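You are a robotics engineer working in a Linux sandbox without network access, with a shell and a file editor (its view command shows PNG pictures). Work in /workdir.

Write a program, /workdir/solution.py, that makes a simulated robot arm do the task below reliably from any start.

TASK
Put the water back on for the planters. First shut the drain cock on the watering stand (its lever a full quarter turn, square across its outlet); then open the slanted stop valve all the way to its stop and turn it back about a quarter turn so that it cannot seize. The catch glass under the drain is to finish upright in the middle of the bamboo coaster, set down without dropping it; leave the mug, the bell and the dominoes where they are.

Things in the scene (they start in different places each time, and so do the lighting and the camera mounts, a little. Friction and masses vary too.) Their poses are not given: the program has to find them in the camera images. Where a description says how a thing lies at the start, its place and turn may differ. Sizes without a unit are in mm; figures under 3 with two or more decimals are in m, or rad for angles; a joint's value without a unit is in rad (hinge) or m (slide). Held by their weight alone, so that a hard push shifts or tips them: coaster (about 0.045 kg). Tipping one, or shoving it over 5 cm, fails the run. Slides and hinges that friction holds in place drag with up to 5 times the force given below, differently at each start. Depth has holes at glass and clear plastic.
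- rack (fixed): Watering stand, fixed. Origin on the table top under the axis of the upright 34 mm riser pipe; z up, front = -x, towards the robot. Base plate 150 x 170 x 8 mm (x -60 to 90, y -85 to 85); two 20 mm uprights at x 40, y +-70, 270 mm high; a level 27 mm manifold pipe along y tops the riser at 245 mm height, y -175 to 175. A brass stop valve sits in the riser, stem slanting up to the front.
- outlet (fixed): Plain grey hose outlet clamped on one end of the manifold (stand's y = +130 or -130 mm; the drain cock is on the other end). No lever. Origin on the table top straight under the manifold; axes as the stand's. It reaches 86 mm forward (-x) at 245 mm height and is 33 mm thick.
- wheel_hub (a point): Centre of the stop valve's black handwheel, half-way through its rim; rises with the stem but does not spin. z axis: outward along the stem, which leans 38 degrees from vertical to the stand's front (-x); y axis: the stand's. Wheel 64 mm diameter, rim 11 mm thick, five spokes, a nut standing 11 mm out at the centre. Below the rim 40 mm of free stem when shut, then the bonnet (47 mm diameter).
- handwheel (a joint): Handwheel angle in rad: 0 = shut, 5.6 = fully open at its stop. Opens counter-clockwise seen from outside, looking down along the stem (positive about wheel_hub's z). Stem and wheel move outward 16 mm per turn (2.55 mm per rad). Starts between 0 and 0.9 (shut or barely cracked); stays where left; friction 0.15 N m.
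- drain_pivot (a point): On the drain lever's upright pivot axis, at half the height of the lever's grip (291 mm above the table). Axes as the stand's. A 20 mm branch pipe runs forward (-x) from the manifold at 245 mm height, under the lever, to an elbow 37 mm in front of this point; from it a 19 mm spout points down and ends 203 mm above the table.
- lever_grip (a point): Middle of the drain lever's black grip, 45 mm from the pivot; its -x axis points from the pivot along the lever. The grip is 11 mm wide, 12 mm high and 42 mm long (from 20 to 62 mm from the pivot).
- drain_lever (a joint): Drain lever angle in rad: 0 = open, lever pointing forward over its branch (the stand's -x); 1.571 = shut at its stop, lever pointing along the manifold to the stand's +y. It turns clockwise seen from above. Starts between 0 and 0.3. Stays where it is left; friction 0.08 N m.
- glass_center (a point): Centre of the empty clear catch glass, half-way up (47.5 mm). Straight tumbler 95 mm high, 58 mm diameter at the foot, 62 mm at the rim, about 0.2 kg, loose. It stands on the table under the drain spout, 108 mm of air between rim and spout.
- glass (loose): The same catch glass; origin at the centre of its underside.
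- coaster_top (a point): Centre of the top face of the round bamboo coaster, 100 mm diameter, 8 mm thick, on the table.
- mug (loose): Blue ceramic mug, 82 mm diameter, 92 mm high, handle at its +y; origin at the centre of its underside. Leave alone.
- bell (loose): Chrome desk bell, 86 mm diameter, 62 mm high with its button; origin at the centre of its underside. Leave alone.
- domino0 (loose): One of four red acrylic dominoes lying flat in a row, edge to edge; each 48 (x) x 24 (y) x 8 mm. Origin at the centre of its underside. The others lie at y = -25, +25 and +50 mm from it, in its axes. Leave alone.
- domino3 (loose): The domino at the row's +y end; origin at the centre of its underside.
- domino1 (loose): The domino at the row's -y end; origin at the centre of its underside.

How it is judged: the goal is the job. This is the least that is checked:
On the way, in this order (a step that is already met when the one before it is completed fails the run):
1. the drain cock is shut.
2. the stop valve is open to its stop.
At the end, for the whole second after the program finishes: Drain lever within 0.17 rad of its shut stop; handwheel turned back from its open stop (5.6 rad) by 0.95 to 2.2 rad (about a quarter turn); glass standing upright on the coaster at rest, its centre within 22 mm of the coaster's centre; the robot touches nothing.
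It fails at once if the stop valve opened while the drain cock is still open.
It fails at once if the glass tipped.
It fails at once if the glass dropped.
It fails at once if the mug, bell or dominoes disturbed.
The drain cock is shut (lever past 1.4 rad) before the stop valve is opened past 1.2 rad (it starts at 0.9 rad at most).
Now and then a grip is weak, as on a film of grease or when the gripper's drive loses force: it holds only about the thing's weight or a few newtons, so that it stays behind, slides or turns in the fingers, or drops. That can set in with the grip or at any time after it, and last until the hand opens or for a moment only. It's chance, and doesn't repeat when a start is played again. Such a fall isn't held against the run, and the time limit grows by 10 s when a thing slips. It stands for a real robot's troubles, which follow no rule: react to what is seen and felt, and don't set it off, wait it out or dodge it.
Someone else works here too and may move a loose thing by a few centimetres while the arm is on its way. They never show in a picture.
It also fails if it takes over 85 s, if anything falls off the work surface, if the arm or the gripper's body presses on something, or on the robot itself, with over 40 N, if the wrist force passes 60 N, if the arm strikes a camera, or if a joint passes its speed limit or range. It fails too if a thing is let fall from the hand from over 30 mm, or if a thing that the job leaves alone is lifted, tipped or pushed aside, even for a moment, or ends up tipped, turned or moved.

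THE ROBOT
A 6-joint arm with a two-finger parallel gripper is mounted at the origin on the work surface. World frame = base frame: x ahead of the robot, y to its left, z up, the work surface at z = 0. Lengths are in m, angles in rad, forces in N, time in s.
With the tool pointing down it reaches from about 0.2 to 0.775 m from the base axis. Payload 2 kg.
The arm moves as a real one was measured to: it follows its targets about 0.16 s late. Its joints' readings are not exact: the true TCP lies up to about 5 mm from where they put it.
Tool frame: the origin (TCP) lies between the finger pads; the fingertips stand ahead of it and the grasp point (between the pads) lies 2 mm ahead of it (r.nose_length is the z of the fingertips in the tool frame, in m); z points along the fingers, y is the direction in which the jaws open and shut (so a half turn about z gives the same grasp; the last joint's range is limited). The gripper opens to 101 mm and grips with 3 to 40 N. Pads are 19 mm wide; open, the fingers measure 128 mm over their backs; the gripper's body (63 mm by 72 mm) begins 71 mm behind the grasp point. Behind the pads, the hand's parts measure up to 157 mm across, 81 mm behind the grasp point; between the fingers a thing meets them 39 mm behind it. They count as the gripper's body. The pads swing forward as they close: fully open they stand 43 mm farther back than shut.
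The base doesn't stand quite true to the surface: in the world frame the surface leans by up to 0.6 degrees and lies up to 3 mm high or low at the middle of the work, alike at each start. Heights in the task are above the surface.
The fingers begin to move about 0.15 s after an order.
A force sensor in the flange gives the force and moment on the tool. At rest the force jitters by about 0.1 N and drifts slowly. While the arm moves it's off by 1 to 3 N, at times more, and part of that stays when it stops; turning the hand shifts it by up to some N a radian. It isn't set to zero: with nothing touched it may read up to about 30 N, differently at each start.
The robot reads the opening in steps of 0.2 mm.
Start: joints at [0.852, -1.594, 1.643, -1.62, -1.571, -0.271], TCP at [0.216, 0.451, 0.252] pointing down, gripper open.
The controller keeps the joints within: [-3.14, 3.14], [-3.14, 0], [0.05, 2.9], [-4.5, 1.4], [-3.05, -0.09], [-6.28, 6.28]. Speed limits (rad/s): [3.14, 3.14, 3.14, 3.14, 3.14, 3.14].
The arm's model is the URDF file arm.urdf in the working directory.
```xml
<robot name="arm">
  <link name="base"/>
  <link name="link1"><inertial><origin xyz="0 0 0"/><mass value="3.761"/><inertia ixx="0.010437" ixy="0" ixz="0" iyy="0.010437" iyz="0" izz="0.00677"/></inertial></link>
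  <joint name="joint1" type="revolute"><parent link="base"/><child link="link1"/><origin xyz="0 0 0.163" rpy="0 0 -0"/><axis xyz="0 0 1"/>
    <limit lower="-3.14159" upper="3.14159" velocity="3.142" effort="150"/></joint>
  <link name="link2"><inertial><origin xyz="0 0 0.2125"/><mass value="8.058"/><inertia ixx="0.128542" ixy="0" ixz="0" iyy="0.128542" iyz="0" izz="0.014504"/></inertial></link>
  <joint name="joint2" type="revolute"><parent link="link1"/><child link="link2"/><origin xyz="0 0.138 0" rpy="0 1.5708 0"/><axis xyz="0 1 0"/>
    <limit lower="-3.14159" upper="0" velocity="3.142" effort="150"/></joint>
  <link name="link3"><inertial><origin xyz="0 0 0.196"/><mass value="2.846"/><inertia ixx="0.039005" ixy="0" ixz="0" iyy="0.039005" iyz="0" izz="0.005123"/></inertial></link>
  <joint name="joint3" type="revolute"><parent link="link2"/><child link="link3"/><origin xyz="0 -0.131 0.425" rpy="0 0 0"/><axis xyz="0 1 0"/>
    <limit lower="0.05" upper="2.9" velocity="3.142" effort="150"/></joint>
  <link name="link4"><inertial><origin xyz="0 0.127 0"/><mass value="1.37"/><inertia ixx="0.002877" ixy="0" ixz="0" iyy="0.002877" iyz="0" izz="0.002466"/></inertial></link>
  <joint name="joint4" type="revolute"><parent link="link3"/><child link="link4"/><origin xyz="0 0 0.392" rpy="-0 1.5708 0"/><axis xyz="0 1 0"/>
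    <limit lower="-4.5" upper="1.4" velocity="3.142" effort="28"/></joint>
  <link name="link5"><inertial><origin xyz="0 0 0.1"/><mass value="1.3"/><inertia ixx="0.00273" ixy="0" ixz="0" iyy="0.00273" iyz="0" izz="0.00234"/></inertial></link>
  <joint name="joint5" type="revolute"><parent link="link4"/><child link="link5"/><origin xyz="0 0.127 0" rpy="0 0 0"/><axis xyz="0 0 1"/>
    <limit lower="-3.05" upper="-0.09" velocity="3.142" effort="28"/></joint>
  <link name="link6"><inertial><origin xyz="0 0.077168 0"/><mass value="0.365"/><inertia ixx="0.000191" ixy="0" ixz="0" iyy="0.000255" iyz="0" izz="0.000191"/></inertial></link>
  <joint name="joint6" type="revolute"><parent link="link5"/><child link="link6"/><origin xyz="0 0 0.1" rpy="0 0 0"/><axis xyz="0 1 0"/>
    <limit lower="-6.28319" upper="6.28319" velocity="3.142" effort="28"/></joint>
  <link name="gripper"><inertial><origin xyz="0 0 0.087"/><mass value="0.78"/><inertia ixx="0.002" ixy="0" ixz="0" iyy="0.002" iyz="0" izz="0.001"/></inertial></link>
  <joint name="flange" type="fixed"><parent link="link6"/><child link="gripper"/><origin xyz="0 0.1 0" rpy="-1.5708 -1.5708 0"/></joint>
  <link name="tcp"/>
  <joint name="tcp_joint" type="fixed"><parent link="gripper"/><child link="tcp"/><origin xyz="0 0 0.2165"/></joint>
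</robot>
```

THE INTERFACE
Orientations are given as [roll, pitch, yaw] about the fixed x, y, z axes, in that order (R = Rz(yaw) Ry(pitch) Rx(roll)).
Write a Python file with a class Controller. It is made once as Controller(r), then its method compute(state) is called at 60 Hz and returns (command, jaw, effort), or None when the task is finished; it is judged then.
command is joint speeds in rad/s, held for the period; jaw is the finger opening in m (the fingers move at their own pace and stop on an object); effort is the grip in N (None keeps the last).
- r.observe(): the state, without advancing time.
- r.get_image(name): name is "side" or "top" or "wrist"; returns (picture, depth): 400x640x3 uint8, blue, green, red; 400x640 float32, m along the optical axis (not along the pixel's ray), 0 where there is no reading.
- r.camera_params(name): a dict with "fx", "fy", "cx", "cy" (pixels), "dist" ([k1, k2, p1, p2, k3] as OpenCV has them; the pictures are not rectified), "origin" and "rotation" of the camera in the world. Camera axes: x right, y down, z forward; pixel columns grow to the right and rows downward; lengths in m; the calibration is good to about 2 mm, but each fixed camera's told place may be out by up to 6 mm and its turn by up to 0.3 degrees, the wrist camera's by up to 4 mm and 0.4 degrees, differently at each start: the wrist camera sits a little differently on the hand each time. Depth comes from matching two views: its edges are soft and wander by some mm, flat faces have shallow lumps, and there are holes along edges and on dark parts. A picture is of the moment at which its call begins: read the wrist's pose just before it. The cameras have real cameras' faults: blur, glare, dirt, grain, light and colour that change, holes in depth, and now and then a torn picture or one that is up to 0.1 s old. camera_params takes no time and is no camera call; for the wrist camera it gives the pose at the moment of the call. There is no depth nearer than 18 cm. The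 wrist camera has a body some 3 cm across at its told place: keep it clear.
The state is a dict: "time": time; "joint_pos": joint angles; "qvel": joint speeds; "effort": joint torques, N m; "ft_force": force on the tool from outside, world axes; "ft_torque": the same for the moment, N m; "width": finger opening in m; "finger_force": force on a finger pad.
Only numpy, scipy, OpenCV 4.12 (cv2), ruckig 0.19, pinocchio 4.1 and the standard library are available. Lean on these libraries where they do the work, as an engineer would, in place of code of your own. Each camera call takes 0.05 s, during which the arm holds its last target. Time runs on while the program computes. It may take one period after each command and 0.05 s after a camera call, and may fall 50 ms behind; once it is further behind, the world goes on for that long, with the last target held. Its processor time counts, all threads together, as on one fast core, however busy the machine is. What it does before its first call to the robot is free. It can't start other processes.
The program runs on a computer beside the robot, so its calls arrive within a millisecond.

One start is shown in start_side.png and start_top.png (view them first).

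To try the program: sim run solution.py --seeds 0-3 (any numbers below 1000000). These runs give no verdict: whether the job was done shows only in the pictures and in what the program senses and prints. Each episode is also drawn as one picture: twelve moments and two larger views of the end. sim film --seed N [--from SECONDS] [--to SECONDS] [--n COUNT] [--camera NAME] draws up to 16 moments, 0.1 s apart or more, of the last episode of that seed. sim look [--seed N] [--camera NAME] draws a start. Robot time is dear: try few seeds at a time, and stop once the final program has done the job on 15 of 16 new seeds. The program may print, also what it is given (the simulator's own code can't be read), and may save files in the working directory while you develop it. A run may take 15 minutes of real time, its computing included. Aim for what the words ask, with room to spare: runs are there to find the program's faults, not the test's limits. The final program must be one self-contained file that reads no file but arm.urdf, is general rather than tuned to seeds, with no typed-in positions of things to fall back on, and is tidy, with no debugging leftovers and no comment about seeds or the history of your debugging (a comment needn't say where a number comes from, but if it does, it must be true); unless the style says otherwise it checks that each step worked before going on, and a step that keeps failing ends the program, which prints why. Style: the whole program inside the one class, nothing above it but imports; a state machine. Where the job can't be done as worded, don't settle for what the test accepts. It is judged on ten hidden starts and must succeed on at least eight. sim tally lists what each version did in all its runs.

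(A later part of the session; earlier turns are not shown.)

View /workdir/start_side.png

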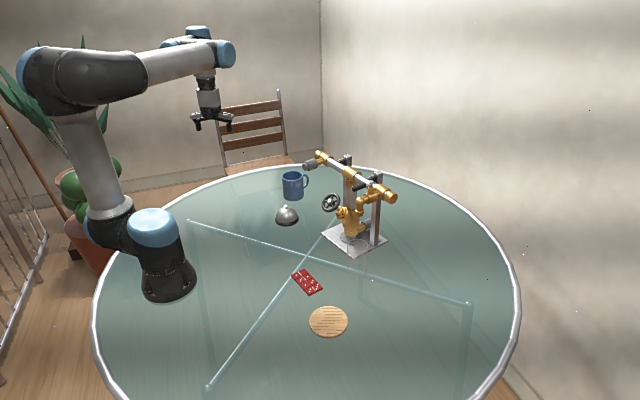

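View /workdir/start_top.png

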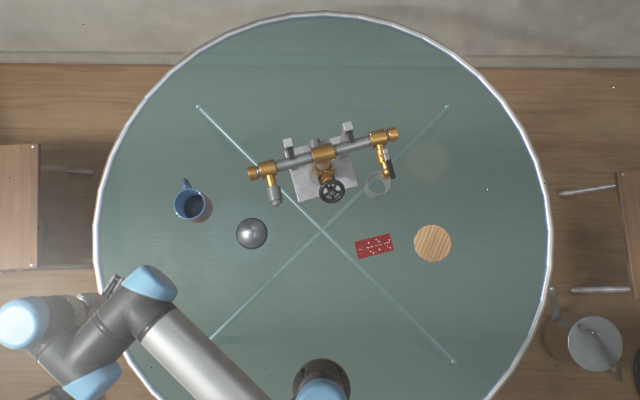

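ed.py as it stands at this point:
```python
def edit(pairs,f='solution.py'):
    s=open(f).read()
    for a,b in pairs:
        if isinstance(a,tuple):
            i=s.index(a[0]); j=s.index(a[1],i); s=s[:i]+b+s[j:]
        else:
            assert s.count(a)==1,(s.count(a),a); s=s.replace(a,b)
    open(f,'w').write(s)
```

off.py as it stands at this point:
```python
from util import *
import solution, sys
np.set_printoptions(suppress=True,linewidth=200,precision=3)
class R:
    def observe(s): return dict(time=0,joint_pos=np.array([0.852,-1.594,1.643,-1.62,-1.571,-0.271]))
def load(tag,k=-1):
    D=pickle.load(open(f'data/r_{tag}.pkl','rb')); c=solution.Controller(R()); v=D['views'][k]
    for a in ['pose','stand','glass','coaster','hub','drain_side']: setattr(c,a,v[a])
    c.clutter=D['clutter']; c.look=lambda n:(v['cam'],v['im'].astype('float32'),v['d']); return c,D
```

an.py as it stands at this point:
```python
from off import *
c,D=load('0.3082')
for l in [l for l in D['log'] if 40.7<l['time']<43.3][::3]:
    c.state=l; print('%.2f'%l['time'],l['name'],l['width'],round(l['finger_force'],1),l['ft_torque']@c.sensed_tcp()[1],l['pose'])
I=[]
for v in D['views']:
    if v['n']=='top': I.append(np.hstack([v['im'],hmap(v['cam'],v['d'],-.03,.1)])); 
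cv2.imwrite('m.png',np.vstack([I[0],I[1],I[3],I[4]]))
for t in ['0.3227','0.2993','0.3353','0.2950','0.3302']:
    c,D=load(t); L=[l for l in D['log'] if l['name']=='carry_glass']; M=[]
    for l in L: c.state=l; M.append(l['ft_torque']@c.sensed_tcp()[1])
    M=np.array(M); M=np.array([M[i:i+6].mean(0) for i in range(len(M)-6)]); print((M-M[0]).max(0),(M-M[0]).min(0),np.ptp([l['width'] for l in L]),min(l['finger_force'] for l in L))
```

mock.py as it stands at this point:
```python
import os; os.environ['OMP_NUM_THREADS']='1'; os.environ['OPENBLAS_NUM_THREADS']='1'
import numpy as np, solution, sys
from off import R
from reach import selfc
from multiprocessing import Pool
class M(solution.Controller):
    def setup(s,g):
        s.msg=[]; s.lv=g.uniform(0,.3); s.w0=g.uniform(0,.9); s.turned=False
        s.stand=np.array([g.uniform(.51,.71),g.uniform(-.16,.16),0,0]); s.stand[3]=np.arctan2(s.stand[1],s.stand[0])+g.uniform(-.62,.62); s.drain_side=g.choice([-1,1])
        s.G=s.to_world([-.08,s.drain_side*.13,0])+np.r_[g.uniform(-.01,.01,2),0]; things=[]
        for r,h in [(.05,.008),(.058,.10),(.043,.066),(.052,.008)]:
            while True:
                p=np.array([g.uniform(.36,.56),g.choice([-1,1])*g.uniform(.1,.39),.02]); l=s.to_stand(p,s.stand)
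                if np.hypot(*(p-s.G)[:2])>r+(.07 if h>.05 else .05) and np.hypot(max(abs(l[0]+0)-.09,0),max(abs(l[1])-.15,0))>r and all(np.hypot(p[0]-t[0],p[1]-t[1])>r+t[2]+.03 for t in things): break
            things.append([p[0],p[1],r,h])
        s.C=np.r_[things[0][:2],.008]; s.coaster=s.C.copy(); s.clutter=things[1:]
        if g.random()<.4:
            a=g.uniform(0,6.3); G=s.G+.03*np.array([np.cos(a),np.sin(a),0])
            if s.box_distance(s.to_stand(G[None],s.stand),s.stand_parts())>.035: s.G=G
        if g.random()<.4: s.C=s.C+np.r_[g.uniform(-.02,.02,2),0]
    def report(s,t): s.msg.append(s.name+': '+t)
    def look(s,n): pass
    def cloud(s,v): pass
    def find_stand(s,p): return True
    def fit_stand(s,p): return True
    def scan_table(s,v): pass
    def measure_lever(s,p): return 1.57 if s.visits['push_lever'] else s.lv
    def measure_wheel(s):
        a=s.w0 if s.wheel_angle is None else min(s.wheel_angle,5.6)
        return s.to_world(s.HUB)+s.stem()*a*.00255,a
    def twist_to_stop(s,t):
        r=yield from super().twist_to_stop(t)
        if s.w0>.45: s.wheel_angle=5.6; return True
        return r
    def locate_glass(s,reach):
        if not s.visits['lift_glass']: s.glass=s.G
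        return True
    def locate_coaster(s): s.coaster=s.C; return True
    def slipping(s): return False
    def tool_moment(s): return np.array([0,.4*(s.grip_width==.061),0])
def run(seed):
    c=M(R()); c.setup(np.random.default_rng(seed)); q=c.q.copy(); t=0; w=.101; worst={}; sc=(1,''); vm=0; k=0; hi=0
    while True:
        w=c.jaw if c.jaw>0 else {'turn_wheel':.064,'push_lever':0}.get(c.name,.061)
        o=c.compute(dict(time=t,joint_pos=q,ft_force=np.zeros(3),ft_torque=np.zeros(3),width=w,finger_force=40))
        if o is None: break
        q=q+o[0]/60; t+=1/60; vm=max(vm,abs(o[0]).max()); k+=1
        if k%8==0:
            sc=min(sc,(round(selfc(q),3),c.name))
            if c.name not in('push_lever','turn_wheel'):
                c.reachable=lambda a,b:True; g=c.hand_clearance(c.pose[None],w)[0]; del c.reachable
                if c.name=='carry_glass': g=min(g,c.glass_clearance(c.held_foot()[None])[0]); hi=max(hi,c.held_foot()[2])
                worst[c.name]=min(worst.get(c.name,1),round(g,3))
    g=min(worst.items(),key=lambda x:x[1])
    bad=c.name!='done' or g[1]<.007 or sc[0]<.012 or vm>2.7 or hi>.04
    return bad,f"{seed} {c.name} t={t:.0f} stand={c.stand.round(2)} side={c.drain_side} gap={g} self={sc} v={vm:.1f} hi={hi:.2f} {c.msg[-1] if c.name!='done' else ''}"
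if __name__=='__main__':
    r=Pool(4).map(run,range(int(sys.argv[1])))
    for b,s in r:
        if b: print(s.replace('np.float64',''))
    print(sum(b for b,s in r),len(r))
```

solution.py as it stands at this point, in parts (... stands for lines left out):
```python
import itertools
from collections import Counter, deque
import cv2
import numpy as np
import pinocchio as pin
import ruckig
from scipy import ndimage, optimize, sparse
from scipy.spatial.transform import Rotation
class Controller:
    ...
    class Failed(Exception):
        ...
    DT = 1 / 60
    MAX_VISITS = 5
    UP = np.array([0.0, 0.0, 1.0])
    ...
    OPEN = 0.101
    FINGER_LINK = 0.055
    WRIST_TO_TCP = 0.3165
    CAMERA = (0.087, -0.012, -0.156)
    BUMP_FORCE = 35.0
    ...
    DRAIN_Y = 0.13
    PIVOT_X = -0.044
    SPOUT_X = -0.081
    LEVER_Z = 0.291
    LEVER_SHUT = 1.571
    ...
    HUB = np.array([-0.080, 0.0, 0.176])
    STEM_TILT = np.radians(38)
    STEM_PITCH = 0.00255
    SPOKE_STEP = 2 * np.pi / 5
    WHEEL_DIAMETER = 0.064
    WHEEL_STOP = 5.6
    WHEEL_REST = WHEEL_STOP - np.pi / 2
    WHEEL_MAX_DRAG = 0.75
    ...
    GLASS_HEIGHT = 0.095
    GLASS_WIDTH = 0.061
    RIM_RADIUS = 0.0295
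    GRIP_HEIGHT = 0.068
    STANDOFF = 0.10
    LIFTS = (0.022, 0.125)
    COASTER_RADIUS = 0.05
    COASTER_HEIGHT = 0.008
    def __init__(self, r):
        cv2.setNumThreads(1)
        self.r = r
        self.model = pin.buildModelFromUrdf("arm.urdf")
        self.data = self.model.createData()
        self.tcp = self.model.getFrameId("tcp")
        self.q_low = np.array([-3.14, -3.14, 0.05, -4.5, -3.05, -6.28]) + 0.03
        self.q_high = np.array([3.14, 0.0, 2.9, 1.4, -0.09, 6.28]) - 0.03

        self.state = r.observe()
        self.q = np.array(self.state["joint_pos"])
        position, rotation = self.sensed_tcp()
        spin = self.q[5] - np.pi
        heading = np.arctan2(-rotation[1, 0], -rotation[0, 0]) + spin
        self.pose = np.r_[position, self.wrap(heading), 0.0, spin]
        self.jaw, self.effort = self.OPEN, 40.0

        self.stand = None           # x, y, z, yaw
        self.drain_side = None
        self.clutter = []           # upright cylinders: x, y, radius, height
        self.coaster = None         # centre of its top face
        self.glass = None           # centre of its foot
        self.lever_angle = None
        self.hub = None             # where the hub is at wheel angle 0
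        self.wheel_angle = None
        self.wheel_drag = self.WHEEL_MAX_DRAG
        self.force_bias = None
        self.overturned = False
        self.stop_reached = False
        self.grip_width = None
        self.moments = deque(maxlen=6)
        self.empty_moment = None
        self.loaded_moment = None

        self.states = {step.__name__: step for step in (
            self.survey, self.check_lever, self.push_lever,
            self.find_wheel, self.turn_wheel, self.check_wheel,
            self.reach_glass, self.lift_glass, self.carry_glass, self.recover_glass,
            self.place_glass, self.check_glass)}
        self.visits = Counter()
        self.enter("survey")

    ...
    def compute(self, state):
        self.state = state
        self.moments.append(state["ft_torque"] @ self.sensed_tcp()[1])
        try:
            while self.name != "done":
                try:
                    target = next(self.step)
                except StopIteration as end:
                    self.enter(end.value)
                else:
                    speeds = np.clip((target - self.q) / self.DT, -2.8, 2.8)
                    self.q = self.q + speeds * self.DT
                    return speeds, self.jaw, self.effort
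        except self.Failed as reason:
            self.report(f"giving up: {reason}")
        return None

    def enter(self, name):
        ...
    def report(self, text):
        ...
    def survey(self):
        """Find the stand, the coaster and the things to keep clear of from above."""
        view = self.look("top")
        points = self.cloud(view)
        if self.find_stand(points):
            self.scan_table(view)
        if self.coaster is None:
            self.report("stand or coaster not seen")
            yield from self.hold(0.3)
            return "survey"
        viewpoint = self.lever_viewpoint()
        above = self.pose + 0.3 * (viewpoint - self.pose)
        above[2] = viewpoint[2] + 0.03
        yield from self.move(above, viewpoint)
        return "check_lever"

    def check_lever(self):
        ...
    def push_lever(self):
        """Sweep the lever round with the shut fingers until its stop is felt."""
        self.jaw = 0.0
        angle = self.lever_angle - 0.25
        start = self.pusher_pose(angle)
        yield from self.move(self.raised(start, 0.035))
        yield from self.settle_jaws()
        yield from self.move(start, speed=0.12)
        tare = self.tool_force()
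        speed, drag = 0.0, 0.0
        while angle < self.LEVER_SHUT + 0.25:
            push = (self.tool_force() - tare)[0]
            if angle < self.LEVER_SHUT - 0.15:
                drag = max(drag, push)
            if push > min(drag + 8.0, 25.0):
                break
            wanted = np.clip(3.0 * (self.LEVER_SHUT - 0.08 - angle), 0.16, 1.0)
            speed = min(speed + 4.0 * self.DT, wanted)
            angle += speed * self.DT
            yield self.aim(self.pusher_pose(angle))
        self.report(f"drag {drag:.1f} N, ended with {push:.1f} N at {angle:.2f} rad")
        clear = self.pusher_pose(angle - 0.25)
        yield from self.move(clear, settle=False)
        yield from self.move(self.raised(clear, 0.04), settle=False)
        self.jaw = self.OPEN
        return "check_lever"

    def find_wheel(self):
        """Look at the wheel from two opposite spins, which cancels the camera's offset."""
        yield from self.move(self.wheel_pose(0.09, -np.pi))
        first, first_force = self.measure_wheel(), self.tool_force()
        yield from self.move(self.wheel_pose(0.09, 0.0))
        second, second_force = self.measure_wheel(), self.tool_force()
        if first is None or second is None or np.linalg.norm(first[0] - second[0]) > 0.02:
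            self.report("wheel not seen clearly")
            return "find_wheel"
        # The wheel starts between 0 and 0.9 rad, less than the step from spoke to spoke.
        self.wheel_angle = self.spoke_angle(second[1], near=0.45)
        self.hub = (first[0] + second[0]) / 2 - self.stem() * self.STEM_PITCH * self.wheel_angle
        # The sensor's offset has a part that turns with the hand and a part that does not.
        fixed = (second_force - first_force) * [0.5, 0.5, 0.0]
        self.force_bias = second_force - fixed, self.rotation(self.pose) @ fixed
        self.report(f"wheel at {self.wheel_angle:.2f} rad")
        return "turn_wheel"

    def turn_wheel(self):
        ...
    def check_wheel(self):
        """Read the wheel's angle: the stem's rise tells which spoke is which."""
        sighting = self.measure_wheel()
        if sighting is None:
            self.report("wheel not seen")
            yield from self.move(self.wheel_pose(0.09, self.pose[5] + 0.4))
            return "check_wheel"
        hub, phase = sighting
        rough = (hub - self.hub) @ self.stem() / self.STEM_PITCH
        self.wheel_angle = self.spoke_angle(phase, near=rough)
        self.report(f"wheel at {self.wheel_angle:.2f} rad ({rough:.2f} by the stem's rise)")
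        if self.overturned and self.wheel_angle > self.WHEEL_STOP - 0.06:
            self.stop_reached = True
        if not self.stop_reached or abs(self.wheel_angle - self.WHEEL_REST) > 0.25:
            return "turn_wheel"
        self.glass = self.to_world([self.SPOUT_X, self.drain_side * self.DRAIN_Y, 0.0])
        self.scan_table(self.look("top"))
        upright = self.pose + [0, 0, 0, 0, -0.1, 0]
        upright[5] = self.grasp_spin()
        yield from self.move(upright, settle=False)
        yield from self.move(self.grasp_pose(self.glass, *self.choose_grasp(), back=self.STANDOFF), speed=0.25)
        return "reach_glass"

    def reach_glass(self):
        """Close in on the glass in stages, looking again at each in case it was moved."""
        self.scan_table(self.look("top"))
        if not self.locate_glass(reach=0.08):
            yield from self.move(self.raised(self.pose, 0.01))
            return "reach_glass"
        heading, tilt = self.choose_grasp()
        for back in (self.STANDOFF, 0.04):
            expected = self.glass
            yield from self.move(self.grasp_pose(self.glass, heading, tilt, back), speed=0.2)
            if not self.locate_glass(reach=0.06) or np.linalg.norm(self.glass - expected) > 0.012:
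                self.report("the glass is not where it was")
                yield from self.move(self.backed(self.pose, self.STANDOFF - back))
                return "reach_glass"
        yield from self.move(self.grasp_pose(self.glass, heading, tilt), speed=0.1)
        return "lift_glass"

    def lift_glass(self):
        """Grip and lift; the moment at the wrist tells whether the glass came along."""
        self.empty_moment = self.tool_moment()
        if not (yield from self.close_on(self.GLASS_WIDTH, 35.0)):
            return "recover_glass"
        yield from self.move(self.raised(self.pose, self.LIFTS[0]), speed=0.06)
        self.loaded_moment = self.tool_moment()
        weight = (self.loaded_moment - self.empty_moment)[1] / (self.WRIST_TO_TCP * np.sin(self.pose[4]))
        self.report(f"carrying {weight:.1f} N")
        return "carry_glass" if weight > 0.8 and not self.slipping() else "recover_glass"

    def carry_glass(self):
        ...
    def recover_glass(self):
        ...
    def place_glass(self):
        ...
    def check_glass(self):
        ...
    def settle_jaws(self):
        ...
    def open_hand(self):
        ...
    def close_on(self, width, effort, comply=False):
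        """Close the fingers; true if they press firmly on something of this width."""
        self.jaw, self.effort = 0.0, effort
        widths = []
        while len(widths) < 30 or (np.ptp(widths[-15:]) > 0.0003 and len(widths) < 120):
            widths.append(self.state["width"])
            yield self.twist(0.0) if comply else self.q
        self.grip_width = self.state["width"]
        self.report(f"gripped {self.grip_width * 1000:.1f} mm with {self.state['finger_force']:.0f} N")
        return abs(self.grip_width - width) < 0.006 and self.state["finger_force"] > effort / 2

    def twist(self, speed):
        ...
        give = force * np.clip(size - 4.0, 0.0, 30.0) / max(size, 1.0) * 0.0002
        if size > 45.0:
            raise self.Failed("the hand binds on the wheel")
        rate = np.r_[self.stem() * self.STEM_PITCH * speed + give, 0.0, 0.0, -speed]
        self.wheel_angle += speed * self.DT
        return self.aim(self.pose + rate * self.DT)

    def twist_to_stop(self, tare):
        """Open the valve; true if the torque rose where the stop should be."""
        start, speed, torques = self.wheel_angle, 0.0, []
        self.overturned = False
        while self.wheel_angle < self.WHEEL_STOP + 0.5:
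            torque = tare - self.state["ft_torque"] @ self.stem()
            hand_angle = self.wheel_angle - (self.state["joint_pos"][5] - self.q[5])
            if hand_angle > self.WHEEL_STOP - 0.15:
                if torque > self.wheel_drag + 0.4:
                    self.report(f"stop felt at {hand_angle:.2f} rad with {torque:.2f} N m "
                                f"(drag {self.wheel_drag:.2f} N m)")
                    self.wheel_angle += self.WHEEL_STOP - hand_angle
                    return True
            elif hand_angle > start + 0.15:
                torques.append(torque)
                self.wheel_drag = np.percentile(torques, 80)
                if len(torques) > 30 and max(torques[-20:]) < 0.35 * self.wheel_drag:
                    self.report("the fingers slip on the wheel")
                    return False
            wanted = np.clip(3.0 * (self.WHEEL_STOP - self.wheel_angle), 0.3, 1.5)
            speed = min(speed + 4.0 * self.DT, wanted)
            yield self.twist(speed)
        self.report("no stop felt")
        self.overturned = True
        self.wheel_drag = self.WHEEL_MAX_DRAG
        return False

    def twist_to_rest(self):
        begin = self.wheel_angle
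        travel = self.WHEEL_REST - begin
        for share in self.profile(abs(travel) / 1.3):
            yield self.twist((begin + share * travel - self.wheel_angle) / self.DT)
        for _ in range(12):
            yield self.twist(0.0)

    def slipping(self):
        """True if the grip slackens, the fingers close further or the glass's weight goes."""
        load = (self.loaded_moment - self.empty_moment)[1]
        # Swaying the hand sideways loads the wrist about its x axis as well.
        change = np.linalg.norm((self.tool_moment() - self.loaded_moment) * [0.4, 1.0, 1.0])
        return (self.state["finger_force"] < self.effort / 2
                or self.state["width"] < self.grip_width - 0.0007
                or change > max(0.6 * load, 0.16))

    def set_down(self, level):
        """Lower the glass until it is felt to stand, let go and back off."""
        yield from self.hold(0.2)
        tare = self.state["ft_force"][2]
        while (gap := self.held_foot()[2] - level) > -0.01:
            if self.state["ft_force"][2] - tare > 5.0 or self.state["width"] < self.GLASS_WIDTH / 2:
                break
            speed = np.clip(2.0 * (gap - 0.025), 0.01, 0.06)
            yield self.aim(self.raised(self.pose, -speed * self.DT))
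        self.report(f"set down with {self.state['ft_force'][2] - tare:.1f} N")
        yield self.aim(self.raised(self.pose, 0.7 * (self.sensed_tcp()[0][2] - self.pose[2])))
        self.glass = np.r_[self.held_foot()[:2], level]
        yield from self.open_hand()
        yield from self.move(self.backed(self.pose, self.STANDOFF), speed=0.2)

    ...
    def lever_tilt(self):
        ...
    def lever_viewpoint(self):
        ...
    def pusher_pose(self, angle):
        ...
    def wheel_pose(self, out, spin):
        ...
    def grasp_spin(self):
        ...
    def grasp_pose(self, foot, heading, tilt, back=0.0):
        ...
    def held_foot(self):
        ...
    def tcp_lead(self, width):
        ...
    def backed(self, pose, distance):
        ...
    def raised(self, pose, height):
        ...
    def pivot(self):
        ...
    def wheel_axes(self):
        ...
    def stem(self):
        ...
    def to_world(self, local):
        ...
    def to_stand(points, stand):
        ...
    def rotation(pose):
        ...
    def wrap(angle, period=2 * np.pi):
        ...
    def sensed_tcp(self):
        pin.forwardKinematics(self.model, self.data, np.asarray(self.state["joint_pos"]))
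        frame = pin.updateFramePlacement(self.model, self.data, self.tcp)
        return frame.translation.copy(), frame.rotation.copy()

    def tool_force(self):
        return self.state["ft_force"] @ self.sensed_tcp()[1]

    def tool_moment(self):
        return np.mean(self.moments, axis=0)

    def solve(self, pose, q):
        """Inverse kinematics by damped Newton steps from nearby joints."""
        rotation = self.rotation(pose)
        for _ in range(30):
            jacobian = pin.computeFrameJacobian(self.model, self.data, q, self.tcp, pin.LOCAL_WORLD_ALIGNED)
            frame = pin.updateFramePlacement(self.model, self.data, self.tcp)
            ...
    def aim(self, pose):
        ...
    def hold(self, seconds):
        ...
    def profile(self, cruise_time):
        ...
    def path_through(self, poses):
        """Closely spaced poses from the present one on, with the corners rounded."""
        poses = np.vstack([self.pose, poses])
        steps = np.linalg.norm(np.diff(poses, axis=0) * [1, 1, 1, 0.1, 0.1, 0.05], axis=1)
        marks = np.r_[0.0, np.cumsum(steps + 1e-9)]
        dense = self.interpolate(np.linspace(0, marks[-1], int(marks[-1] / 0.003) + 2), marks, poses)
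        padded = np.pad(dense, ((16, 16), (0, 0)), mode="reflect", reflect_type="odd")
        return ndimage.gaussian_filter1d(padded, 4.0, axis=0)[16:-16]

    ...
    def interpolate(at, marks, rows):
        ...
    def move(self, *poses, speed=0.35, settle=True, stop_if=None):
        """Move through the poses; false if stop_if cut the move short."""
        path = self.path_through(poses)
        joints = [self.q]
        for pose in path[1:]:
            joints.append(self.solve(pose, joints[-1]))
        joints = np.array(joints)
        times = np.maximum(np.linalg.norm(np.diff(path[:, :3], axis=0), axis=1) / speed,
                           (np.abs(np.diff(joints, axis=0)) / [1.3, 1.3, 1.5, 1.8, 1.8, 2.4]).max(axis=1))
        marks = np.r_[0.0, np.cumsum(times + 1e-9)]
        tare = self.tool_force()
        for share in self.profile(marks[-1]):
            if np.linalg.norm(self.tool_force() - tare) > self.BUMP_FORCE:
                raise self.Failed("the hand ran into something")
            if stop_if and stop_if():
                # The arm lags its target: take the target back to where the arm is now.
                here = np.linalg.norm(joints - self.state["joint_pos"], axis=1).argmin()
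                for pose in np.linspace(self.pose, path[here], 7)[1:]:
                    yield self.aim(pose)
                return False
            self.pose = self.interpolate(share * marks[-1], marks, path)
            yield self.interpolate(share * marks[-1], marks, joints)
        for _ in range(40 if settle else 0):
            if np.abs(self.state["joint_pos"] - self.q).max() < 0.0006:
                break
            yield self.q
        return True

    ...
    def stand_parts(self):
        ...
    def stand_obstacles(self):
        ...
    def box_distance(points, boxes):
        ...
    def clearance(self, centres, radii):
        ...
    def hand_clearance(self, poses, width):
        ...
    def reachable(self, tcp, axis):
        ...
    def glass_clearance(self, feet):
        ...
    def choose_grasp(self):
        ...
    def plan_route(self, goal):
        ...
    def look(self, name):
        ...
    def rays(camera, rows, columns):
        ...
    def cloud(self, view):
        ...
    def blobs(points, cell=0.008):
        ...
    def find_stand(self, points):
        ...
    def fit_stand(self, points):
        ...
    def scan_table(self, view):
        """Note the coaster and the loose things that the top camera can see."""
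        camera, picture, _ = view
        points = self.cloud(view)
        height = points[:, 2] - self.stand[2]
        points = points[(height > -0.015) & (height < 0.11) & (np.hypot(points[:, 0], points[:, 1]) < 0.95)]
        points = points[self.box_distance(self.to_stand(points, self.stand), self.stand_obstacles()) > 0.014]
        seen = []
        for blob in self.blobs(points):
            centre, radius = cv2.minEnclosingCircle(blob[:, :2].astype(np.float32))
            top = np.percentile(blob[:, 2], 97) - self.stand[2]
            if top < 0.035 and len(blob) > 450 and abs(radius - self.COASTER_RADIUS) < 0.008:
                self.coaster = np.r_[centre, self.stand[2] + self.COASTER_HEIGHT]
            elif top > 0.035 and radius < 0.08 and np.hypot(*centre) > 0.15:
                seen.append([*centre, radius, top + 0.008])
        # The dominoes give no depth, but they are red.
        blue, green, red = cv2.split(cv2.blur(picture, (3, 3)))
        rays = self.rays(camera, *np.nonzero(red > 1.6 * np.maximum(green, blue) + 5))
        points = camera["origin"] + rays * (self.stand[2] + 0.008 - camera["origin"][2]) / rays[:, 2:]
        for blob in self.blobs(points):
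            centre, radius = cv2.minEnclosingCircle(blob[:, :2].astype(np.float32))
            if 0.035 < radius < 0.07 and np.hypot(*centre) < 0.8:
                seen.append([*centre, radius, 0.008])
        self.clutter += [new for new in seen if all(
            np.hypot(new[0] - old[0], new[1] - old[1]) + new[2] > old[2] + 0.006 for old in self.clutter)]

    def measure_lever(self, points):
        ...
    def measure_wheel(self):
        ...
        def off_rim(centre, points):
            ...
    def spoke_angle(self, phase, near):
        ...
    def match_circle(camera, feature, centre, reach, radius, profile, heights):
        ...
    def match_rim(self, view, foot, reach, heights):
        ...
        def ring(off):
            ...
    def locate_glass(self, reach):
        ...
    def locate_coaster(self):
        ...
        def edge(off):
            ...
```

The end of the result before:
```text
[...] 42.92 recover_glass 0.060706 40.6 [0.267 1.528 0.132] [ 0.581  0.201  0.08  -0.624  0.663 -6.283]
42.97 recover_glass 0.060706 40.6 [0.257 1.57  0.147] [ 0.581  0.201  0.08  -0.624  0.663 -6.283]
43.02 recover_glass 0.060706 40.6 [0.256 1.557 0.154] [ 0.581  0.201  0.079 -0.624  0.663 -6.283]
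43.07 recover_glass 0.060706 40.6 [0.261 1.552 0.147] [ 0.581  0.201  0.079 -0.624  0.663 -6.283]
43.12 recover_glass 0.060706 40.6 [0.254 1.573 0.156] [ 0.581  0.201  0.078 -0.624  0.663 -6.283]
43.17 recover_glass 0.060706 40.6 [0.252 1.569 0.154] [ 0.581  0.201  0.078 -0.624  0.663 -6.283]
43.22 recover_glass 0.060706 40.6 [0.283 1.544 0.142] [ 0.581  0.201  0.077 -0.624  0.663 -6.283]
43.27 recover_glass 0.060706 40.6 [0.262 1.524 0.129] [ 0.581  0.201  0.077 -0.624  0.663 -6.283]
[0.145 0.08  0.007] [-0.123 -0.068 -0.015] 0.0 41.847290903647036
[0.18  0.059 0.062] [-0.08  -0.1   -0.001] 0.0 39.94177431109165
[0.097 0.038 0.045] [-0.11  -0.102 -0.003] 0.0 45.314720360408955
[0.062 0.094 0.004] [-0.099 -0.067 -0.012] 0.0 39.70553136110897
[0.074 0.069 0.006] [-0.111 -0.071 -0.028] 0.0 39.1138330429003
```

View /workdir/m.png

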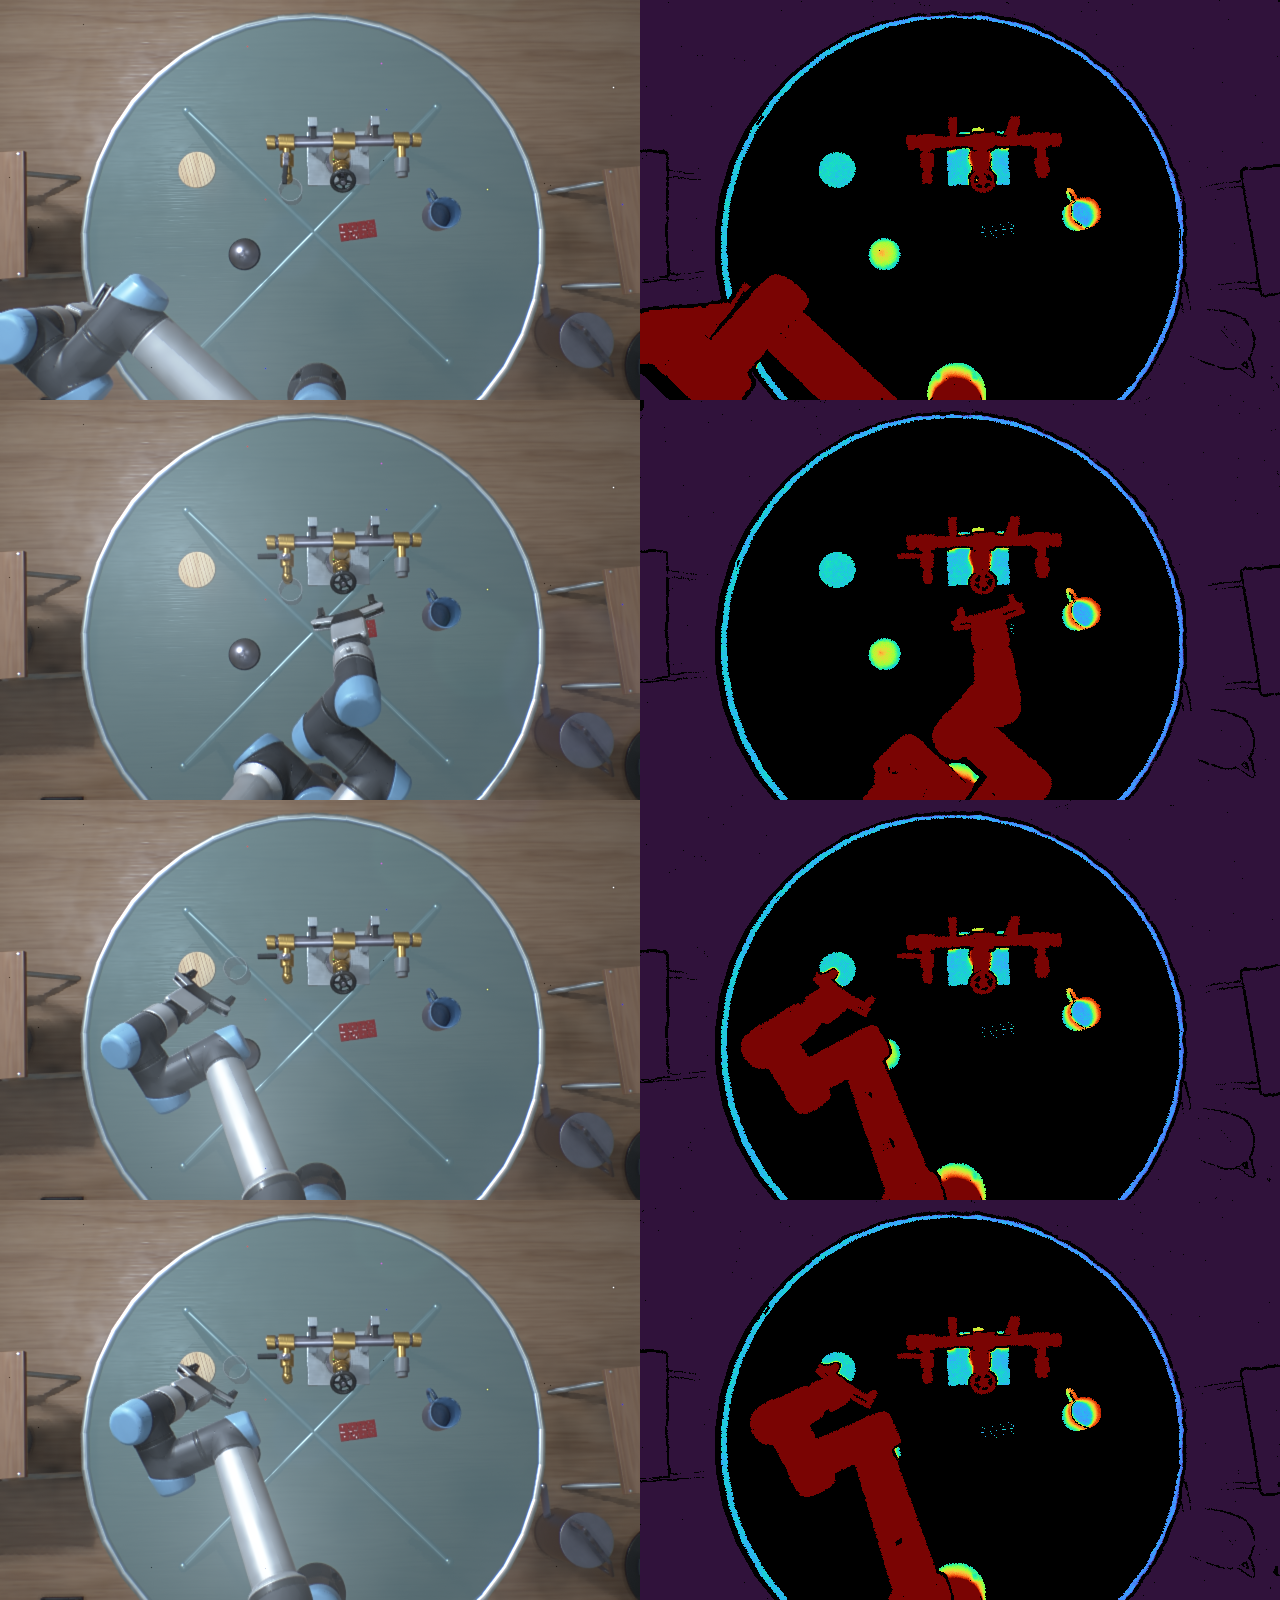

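```bash
cd /workdir; python3 - <<'E'
from ed import edit
edit([
("        self.wheel_drag = self.WHEEL_MAX_DRAG\n        self.force_bias","        self.force_bias"),
("        self.drain_side = None\n","        self.stand_from_top = None  # the same as the top camera has it\n        self.drain_side = None\n"),
("        self.empty_moment = None\n        self.loaded_moment = None\n","        self.glass_moment = None\n"),
("deque(maxlen=6)","deque(maxlen=36)"),
("        if self.find_stand(points):\n","        if self.find_stand(points):\n            self.stand_from_top = self.stand.copy()\n"),
("while angle < self.LEVER_SHUT + 0.25:","while angle < self.LEVER_SHUT + 0.3:"),
(("    def twist_to_stop","    def twist_to_rest"),
'''    def twist_to_stop(self, tare):
        """Open the valve; true if the torque jumps where the stop should be.

        The sensor's offset wanders as the hand turns, so the jump is taken against the
        torque of a moment ago.
        """
        start, speed, torques = self.wheel_angle, 0.0, []
        self.overturned = False
        while self.wheel_angle < self.WHEEL_STOP + 0.5:
            if not self.grips_firmly():
                self.report("the grip on the wheel has slackened")
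                return False
            torque = tare - self.state["ft_torque"] @ self.stem()
            hand_angle = self.wheel_angle - (self.state["joint_pos"][5] - self.q[5])
            if hand_angle > start + 0.1:
                torques.append(torque)
            drag = np.median(torques[-50:]) if len(torques) > 20 else self.WHEEL_MAX_DRAG
            if hand_angle > self.WHEEL_STOP - 0.1 and torque > drag + 0.4:
                self.report(f"stop felt at {hand_angle:.2f} rad")
                self.wheel_angle += self.WHEEL_STOP - hand_angle
                return True
            wanted = np.clip(3.0 * (self.WHEEL_STOP - self.wheel_angle), 0.3, 1.5)
            speed = min(speed + 4.0 * self.DT, wanted)
            yield self.twist(speed)
        self.report("no stop felt")
        self.overturned = True
        return False

'''),
("            self.stop_reached = True\n","            self.stop_reached = True\n        elif self.wheel_angle < self.WHEEL_REST - 0.1:\n            # Slipping on the way back would leave it higher, so it never was at the stop.\n            self.stop_reached = False\n"),
("and self.state[\"finger_force\"] > effort / 2\n","and self.grips_firmly()\n\n    def grips_firmly(self):\n        return self.state[\"finger_force\"] > self.effort / 2\n"),
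("        self.empty_moment = self.tool_moment()\n","        empty = np.mean(list(self.moments)[-6:])\n"),
(("        self.loaded_moment = self.tool_moment()","        self.report(f\"carrying"),
'''        yield from self.hold(0.4)
        self.glass_moment = np.mean(self.moments) - empty
        weight = self.glass_moment / (self.WRIST_TO_TCP * np.sin(self.pose[4]))
'''),
("state[\"ft_torque\"] @ self.sensed_tcp()[1])","state[\"ft_torque\"] @ self.sensed_tcp()[1][:, 1])"),
("        self.moments = deque(maxlen=36)\n","        self.moments = deque(maxlen=36)  # recent moments about the jaws' axis\n"),
("    def tool_moment(self):\n        return np.mean(self.moments, axis=0)\n\n",""),
(("        load = (self.loaded_moment","    def set_down"),
'''        moments = np.array(self.moments)
        jump = abs(moments[-6:].mean() - moments[:24].mean())
        return (not self.grips_firmly() or self.state["width"] < self.grip_width - 0.0007
                or jump > max(0.55 * self.glass_moment, 0.16))

'''),
("or the glass's weight goes.","or the load jumps."),
('''        times = np.maximum(np.linalg.norm(np.diff(path[:, :3], axis=0), axis=1) / speed,
                           (np.abs(np.diff(joints, axis=0)) / [1.3, 1.3, 1.5, 1.8, 1.8, 2.4]).max(axis=1))
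''','''        joint_speeds = self.JOINT_SPEEDS * min(speed / 0.25, 1.0)
        times = np.maximum(np.linalg.norm(np.diff(path[:, :3], axis=0), axis=1) / speed,
                           (np.abs(np.diff(joints, axis=0)) / joint_speeds).max(axis=1))
'''),
("    # Hand.\n","    # Arm and hand.\n    JOINT_SPEEDS = np.array([1.3, 1.3, 1.5, 1.8, 1.8, 2.4])\n"),
("[1, 1, 1, 0.1, 0.1, 0.05]","[1, 1, 1, 0.05, 0.1, 0.05]"),
("((16, 16), (0, 0))","((24, 24), (0, 0))"),("padded, 4.0, axis=0)[16:-16]","padded, 6.0, axis=0)[24:-24]"),
("        points = self.cloud(view)\n        height =","        shift = (self.stand - self.stand_from_top)[:3]\n        points = self.cloud(view) + shift\n        height ="),
(("            top = np.percentile","        # The dominoes"),
'''            middle, top = np.percentile(blob[:, 2] - self.stand[2], [50, 97])
            if len(blob) < 350 or radius > 0.08 or np.hypot(*centre) < 0.15:
                continue
            if middle > 0.023:
                seen.append([*centre, radius, top + 0.008])
            elif abs(radius - self.COASTER_RADIUS) < 0.008 and top < 0.03:
                self.coaster = np.r_[centre, self.stand[2] + self.COASTER_HEIGHT]
'''),
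("        points = camera[\"origin\"] + rays * (self.stand[2] + 0.008 - camera[\"origin\"][2]) / rays[:, 2:]\n",
 "        origin = camera[\"origin\"] + shift\n        points = origin + rays * (self.stand[2] + 0.008 - origin[2]) / rays[:, 2:]\n"),
("        self.scan_table(self.look(\"top\"))\n        if not self.locate_glass(reach=0.08)","        if not self.locate_glass(reach=0.08)"),
])
E
sed -i 's/    def tool_moment(s).*//; s/ft_torque=np.zeros(3)/ft_torque=c.rotation(c.pose)[:,1]*.4*(w==.061)/' mock.py; python3 mock.py 200
cat > an.py <<'E'
from off import *
import glob
for f in sorted(glob.glob('data/r_*')):
    c,D=load(f[7:-4]); c.clutter=[]; st=c.stand.copy()
    for k,v in enumerate([v for v in D['views'] if v['n']=='top']):
        view=(v['cam'],v['im'].astype('float32'),v['d'])
        if k==0: c.find_stand(c.cloud(view)); c.stand_from_top=c.stand.copy()
        else: c.stand=st
        c.coaster=None; c.scan_table(view)
        if k==0:
            P=c.cloud(view); P=P[(abs(P[:,2]-.05)<.06)&(np.hypot(P[:,0],P[:,1])<.7)&(P[:,0]>.2)]; P=P[c.box_distance(c.to_stand(P,c.stand),c.stand_obstacles())>.014]
            print('   blobs',[(len(b),int(1000*(np.median(b[:,2])-c.stand[2]))) for b in c.blobs(P)])
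        if k<2: print(f,c.coaster,len(c.clutter))
    print(np.round(c.clutter,3).tolist())
E
python3 an.py
```

```text
8 done t=36 stand=[0.57 0.09 0.   0.62] side=-1 gap=('place_glass', (0.001)) self=((0.044), 'place_glass') v=2.4 hi=0.02 
32 done t=41 stand=[ 0.59 -0.06  0.    0.13] side=-1 gap=('place_glass', (0.022)) self=((0.047), 'carry_glass') v=2.4 hi=0.13 
181 reach_glass t=26 stand=[0.6  0.03 0.   0.53] side=-1 gap=('check_lever', (0.018)) self=((0.09), 'check_lever') v=2.4 hi=0.00 reach_glass: giving up: no room to take hold of the glass
184 place_glass t=39 stand=[0.69 0.07 0.   0.48] side=1 gap=('carry_glass', (0.021)) self=((0.038), 'carry_glass') v=2.4 hi=0.13 place_glass: giving up: pose [ 0.368 -0.28   0.093 -0.833  0.942 -6.283] is out of reach
4 200
   blobs [(229, -5), (165, 3), (789, 31), (1083, 2), (1076, 42)]
data/r_0.2950.pkl [ 0.458 -0.344  0.008] 3
data/r_0.2950.pkl [ 0.459 -0.342  0.011] 3
[[0.398, -0.171, 0.043, 0.058], [0.505, 0.369, 0.056, 0.097], [0.388, 0.151, 0.051, 0.008]]
   blobs [(149, 8), (762, 29), (1063, 40), (1012, 2)]
data/r_0.2982.pkl [ 0.534 -0.238  0.004] 3
data/r_0.2982.pkl [ 0.538 -0.246  0.013] 5
[[0.395, -0.16, 0.043, 0.057], [0.472, 0.316, 0.059, 0.1], [0.387, 0.197, 0.05, 0.008], [0.4, -0.169, 0.043, 0.057], [0.393, 0.188, 0.05, 0.008]]
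   blobs [(198, -3), (168, 7), (754, 36), (1069, 32), (1020, 9)]
data/r_0.2993.pkl [0.455 0.376 0.006] 3
data/r_0.2993.pkl [0.459 0.381 0.006] 5
[[0.414, 0.166, 0.043, 0.064], [0.463, -0.343, 0.058, 0.093], [0.394, -0.143, 0.051, 0.008], [0.467, -0.337, 0.058, 0.093], [0.398, -0.138, 0.051, 0.008]]
   blobs [(167, -3), (196, 7), (789, 35), (1057, 33), (874, 11)]
data/r_0.3082.pkl [0.591 0.318 0.005] 3
data/r_0.3082.pkl [0.589 0.321 0.007] 3
[[0.36, 0.188, 0.043, 0.065], [0.47, -0.322, 0.058, 0.094], [0.418, -0.115, 0.049, 0.008]]
   blobs [(203, -4), (180, 7), (1062, 32), (751, 33), (1065, 12)]
data/r_0.3096.pkl [0.479 0.379 0.009] 3
data/r_0.3096.pkl None 3
[[0.435, -0.334, 0.058, 0.092], [0.439, -0.164, 0.043, 0.061], [0.45, 0.173, 0.051, 0.008]]
   blobs [(220, -4), (150, 6), (799, 35), (1083, 11), (1119, 36), (151, 42)]
data/r_0.3157.pkl [0.453 0.373 0.008] 3
data/r_0.3157.pkl [0.454 0.373 0.009] 3
[[0.377, 0.17, 0.043, 0.061], [0.507, -0.349, 0.058, 0.092], [0.442, -0.173, 0.05, 0.008]]
   blobs [(200, -2), (197, 4), (776, 33), (1089, 37), (1019, 7), (141, 41)]
data/r_0.3227.pkl [0.504 0.308 0.01 ] 3
data/r_0.3227.pkl [0.502 0.311 0.011] 3
[[0.379, -0.226, 0.043, 0.062], [0.508, -0.375, 0.059, 0.095], [0.368, 0.229, 0.051, 0.008], [0.507, -0.369, 0.059, 0.095]]
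   blobs [(188, -5), (216, 6), (771, 35), (1028, 33), (1070, 10)]
data/r_0.3302.pkl [0.465 0.347 0.01 ] 3
data/r_0.3302.pkl [0.468 0.352 0.01 ] 4
[[0.37, 0.094, 0.043, 0.064], [0.465, -0.322, 0.059, 0.093], [0.399, -0.149, 0.05, 0.008], [0.468, -0.314, 0.059, 0.091]]
   blobs [(216, -1), (192, 3), (780, 32), (1057, 7), (1040, 35), (104, 46)]
data/r_0.3353.pkl [0.464 0.3   0.008] 3
data/r_0.3353.pkl [0.466 0.304 0.013] 3
[[0.443, -0.16, 0.043, 0.059], [0.506, -0.337, 0.059, 0.095], [0.399, 0.169, 0.051, 0.008]]
```

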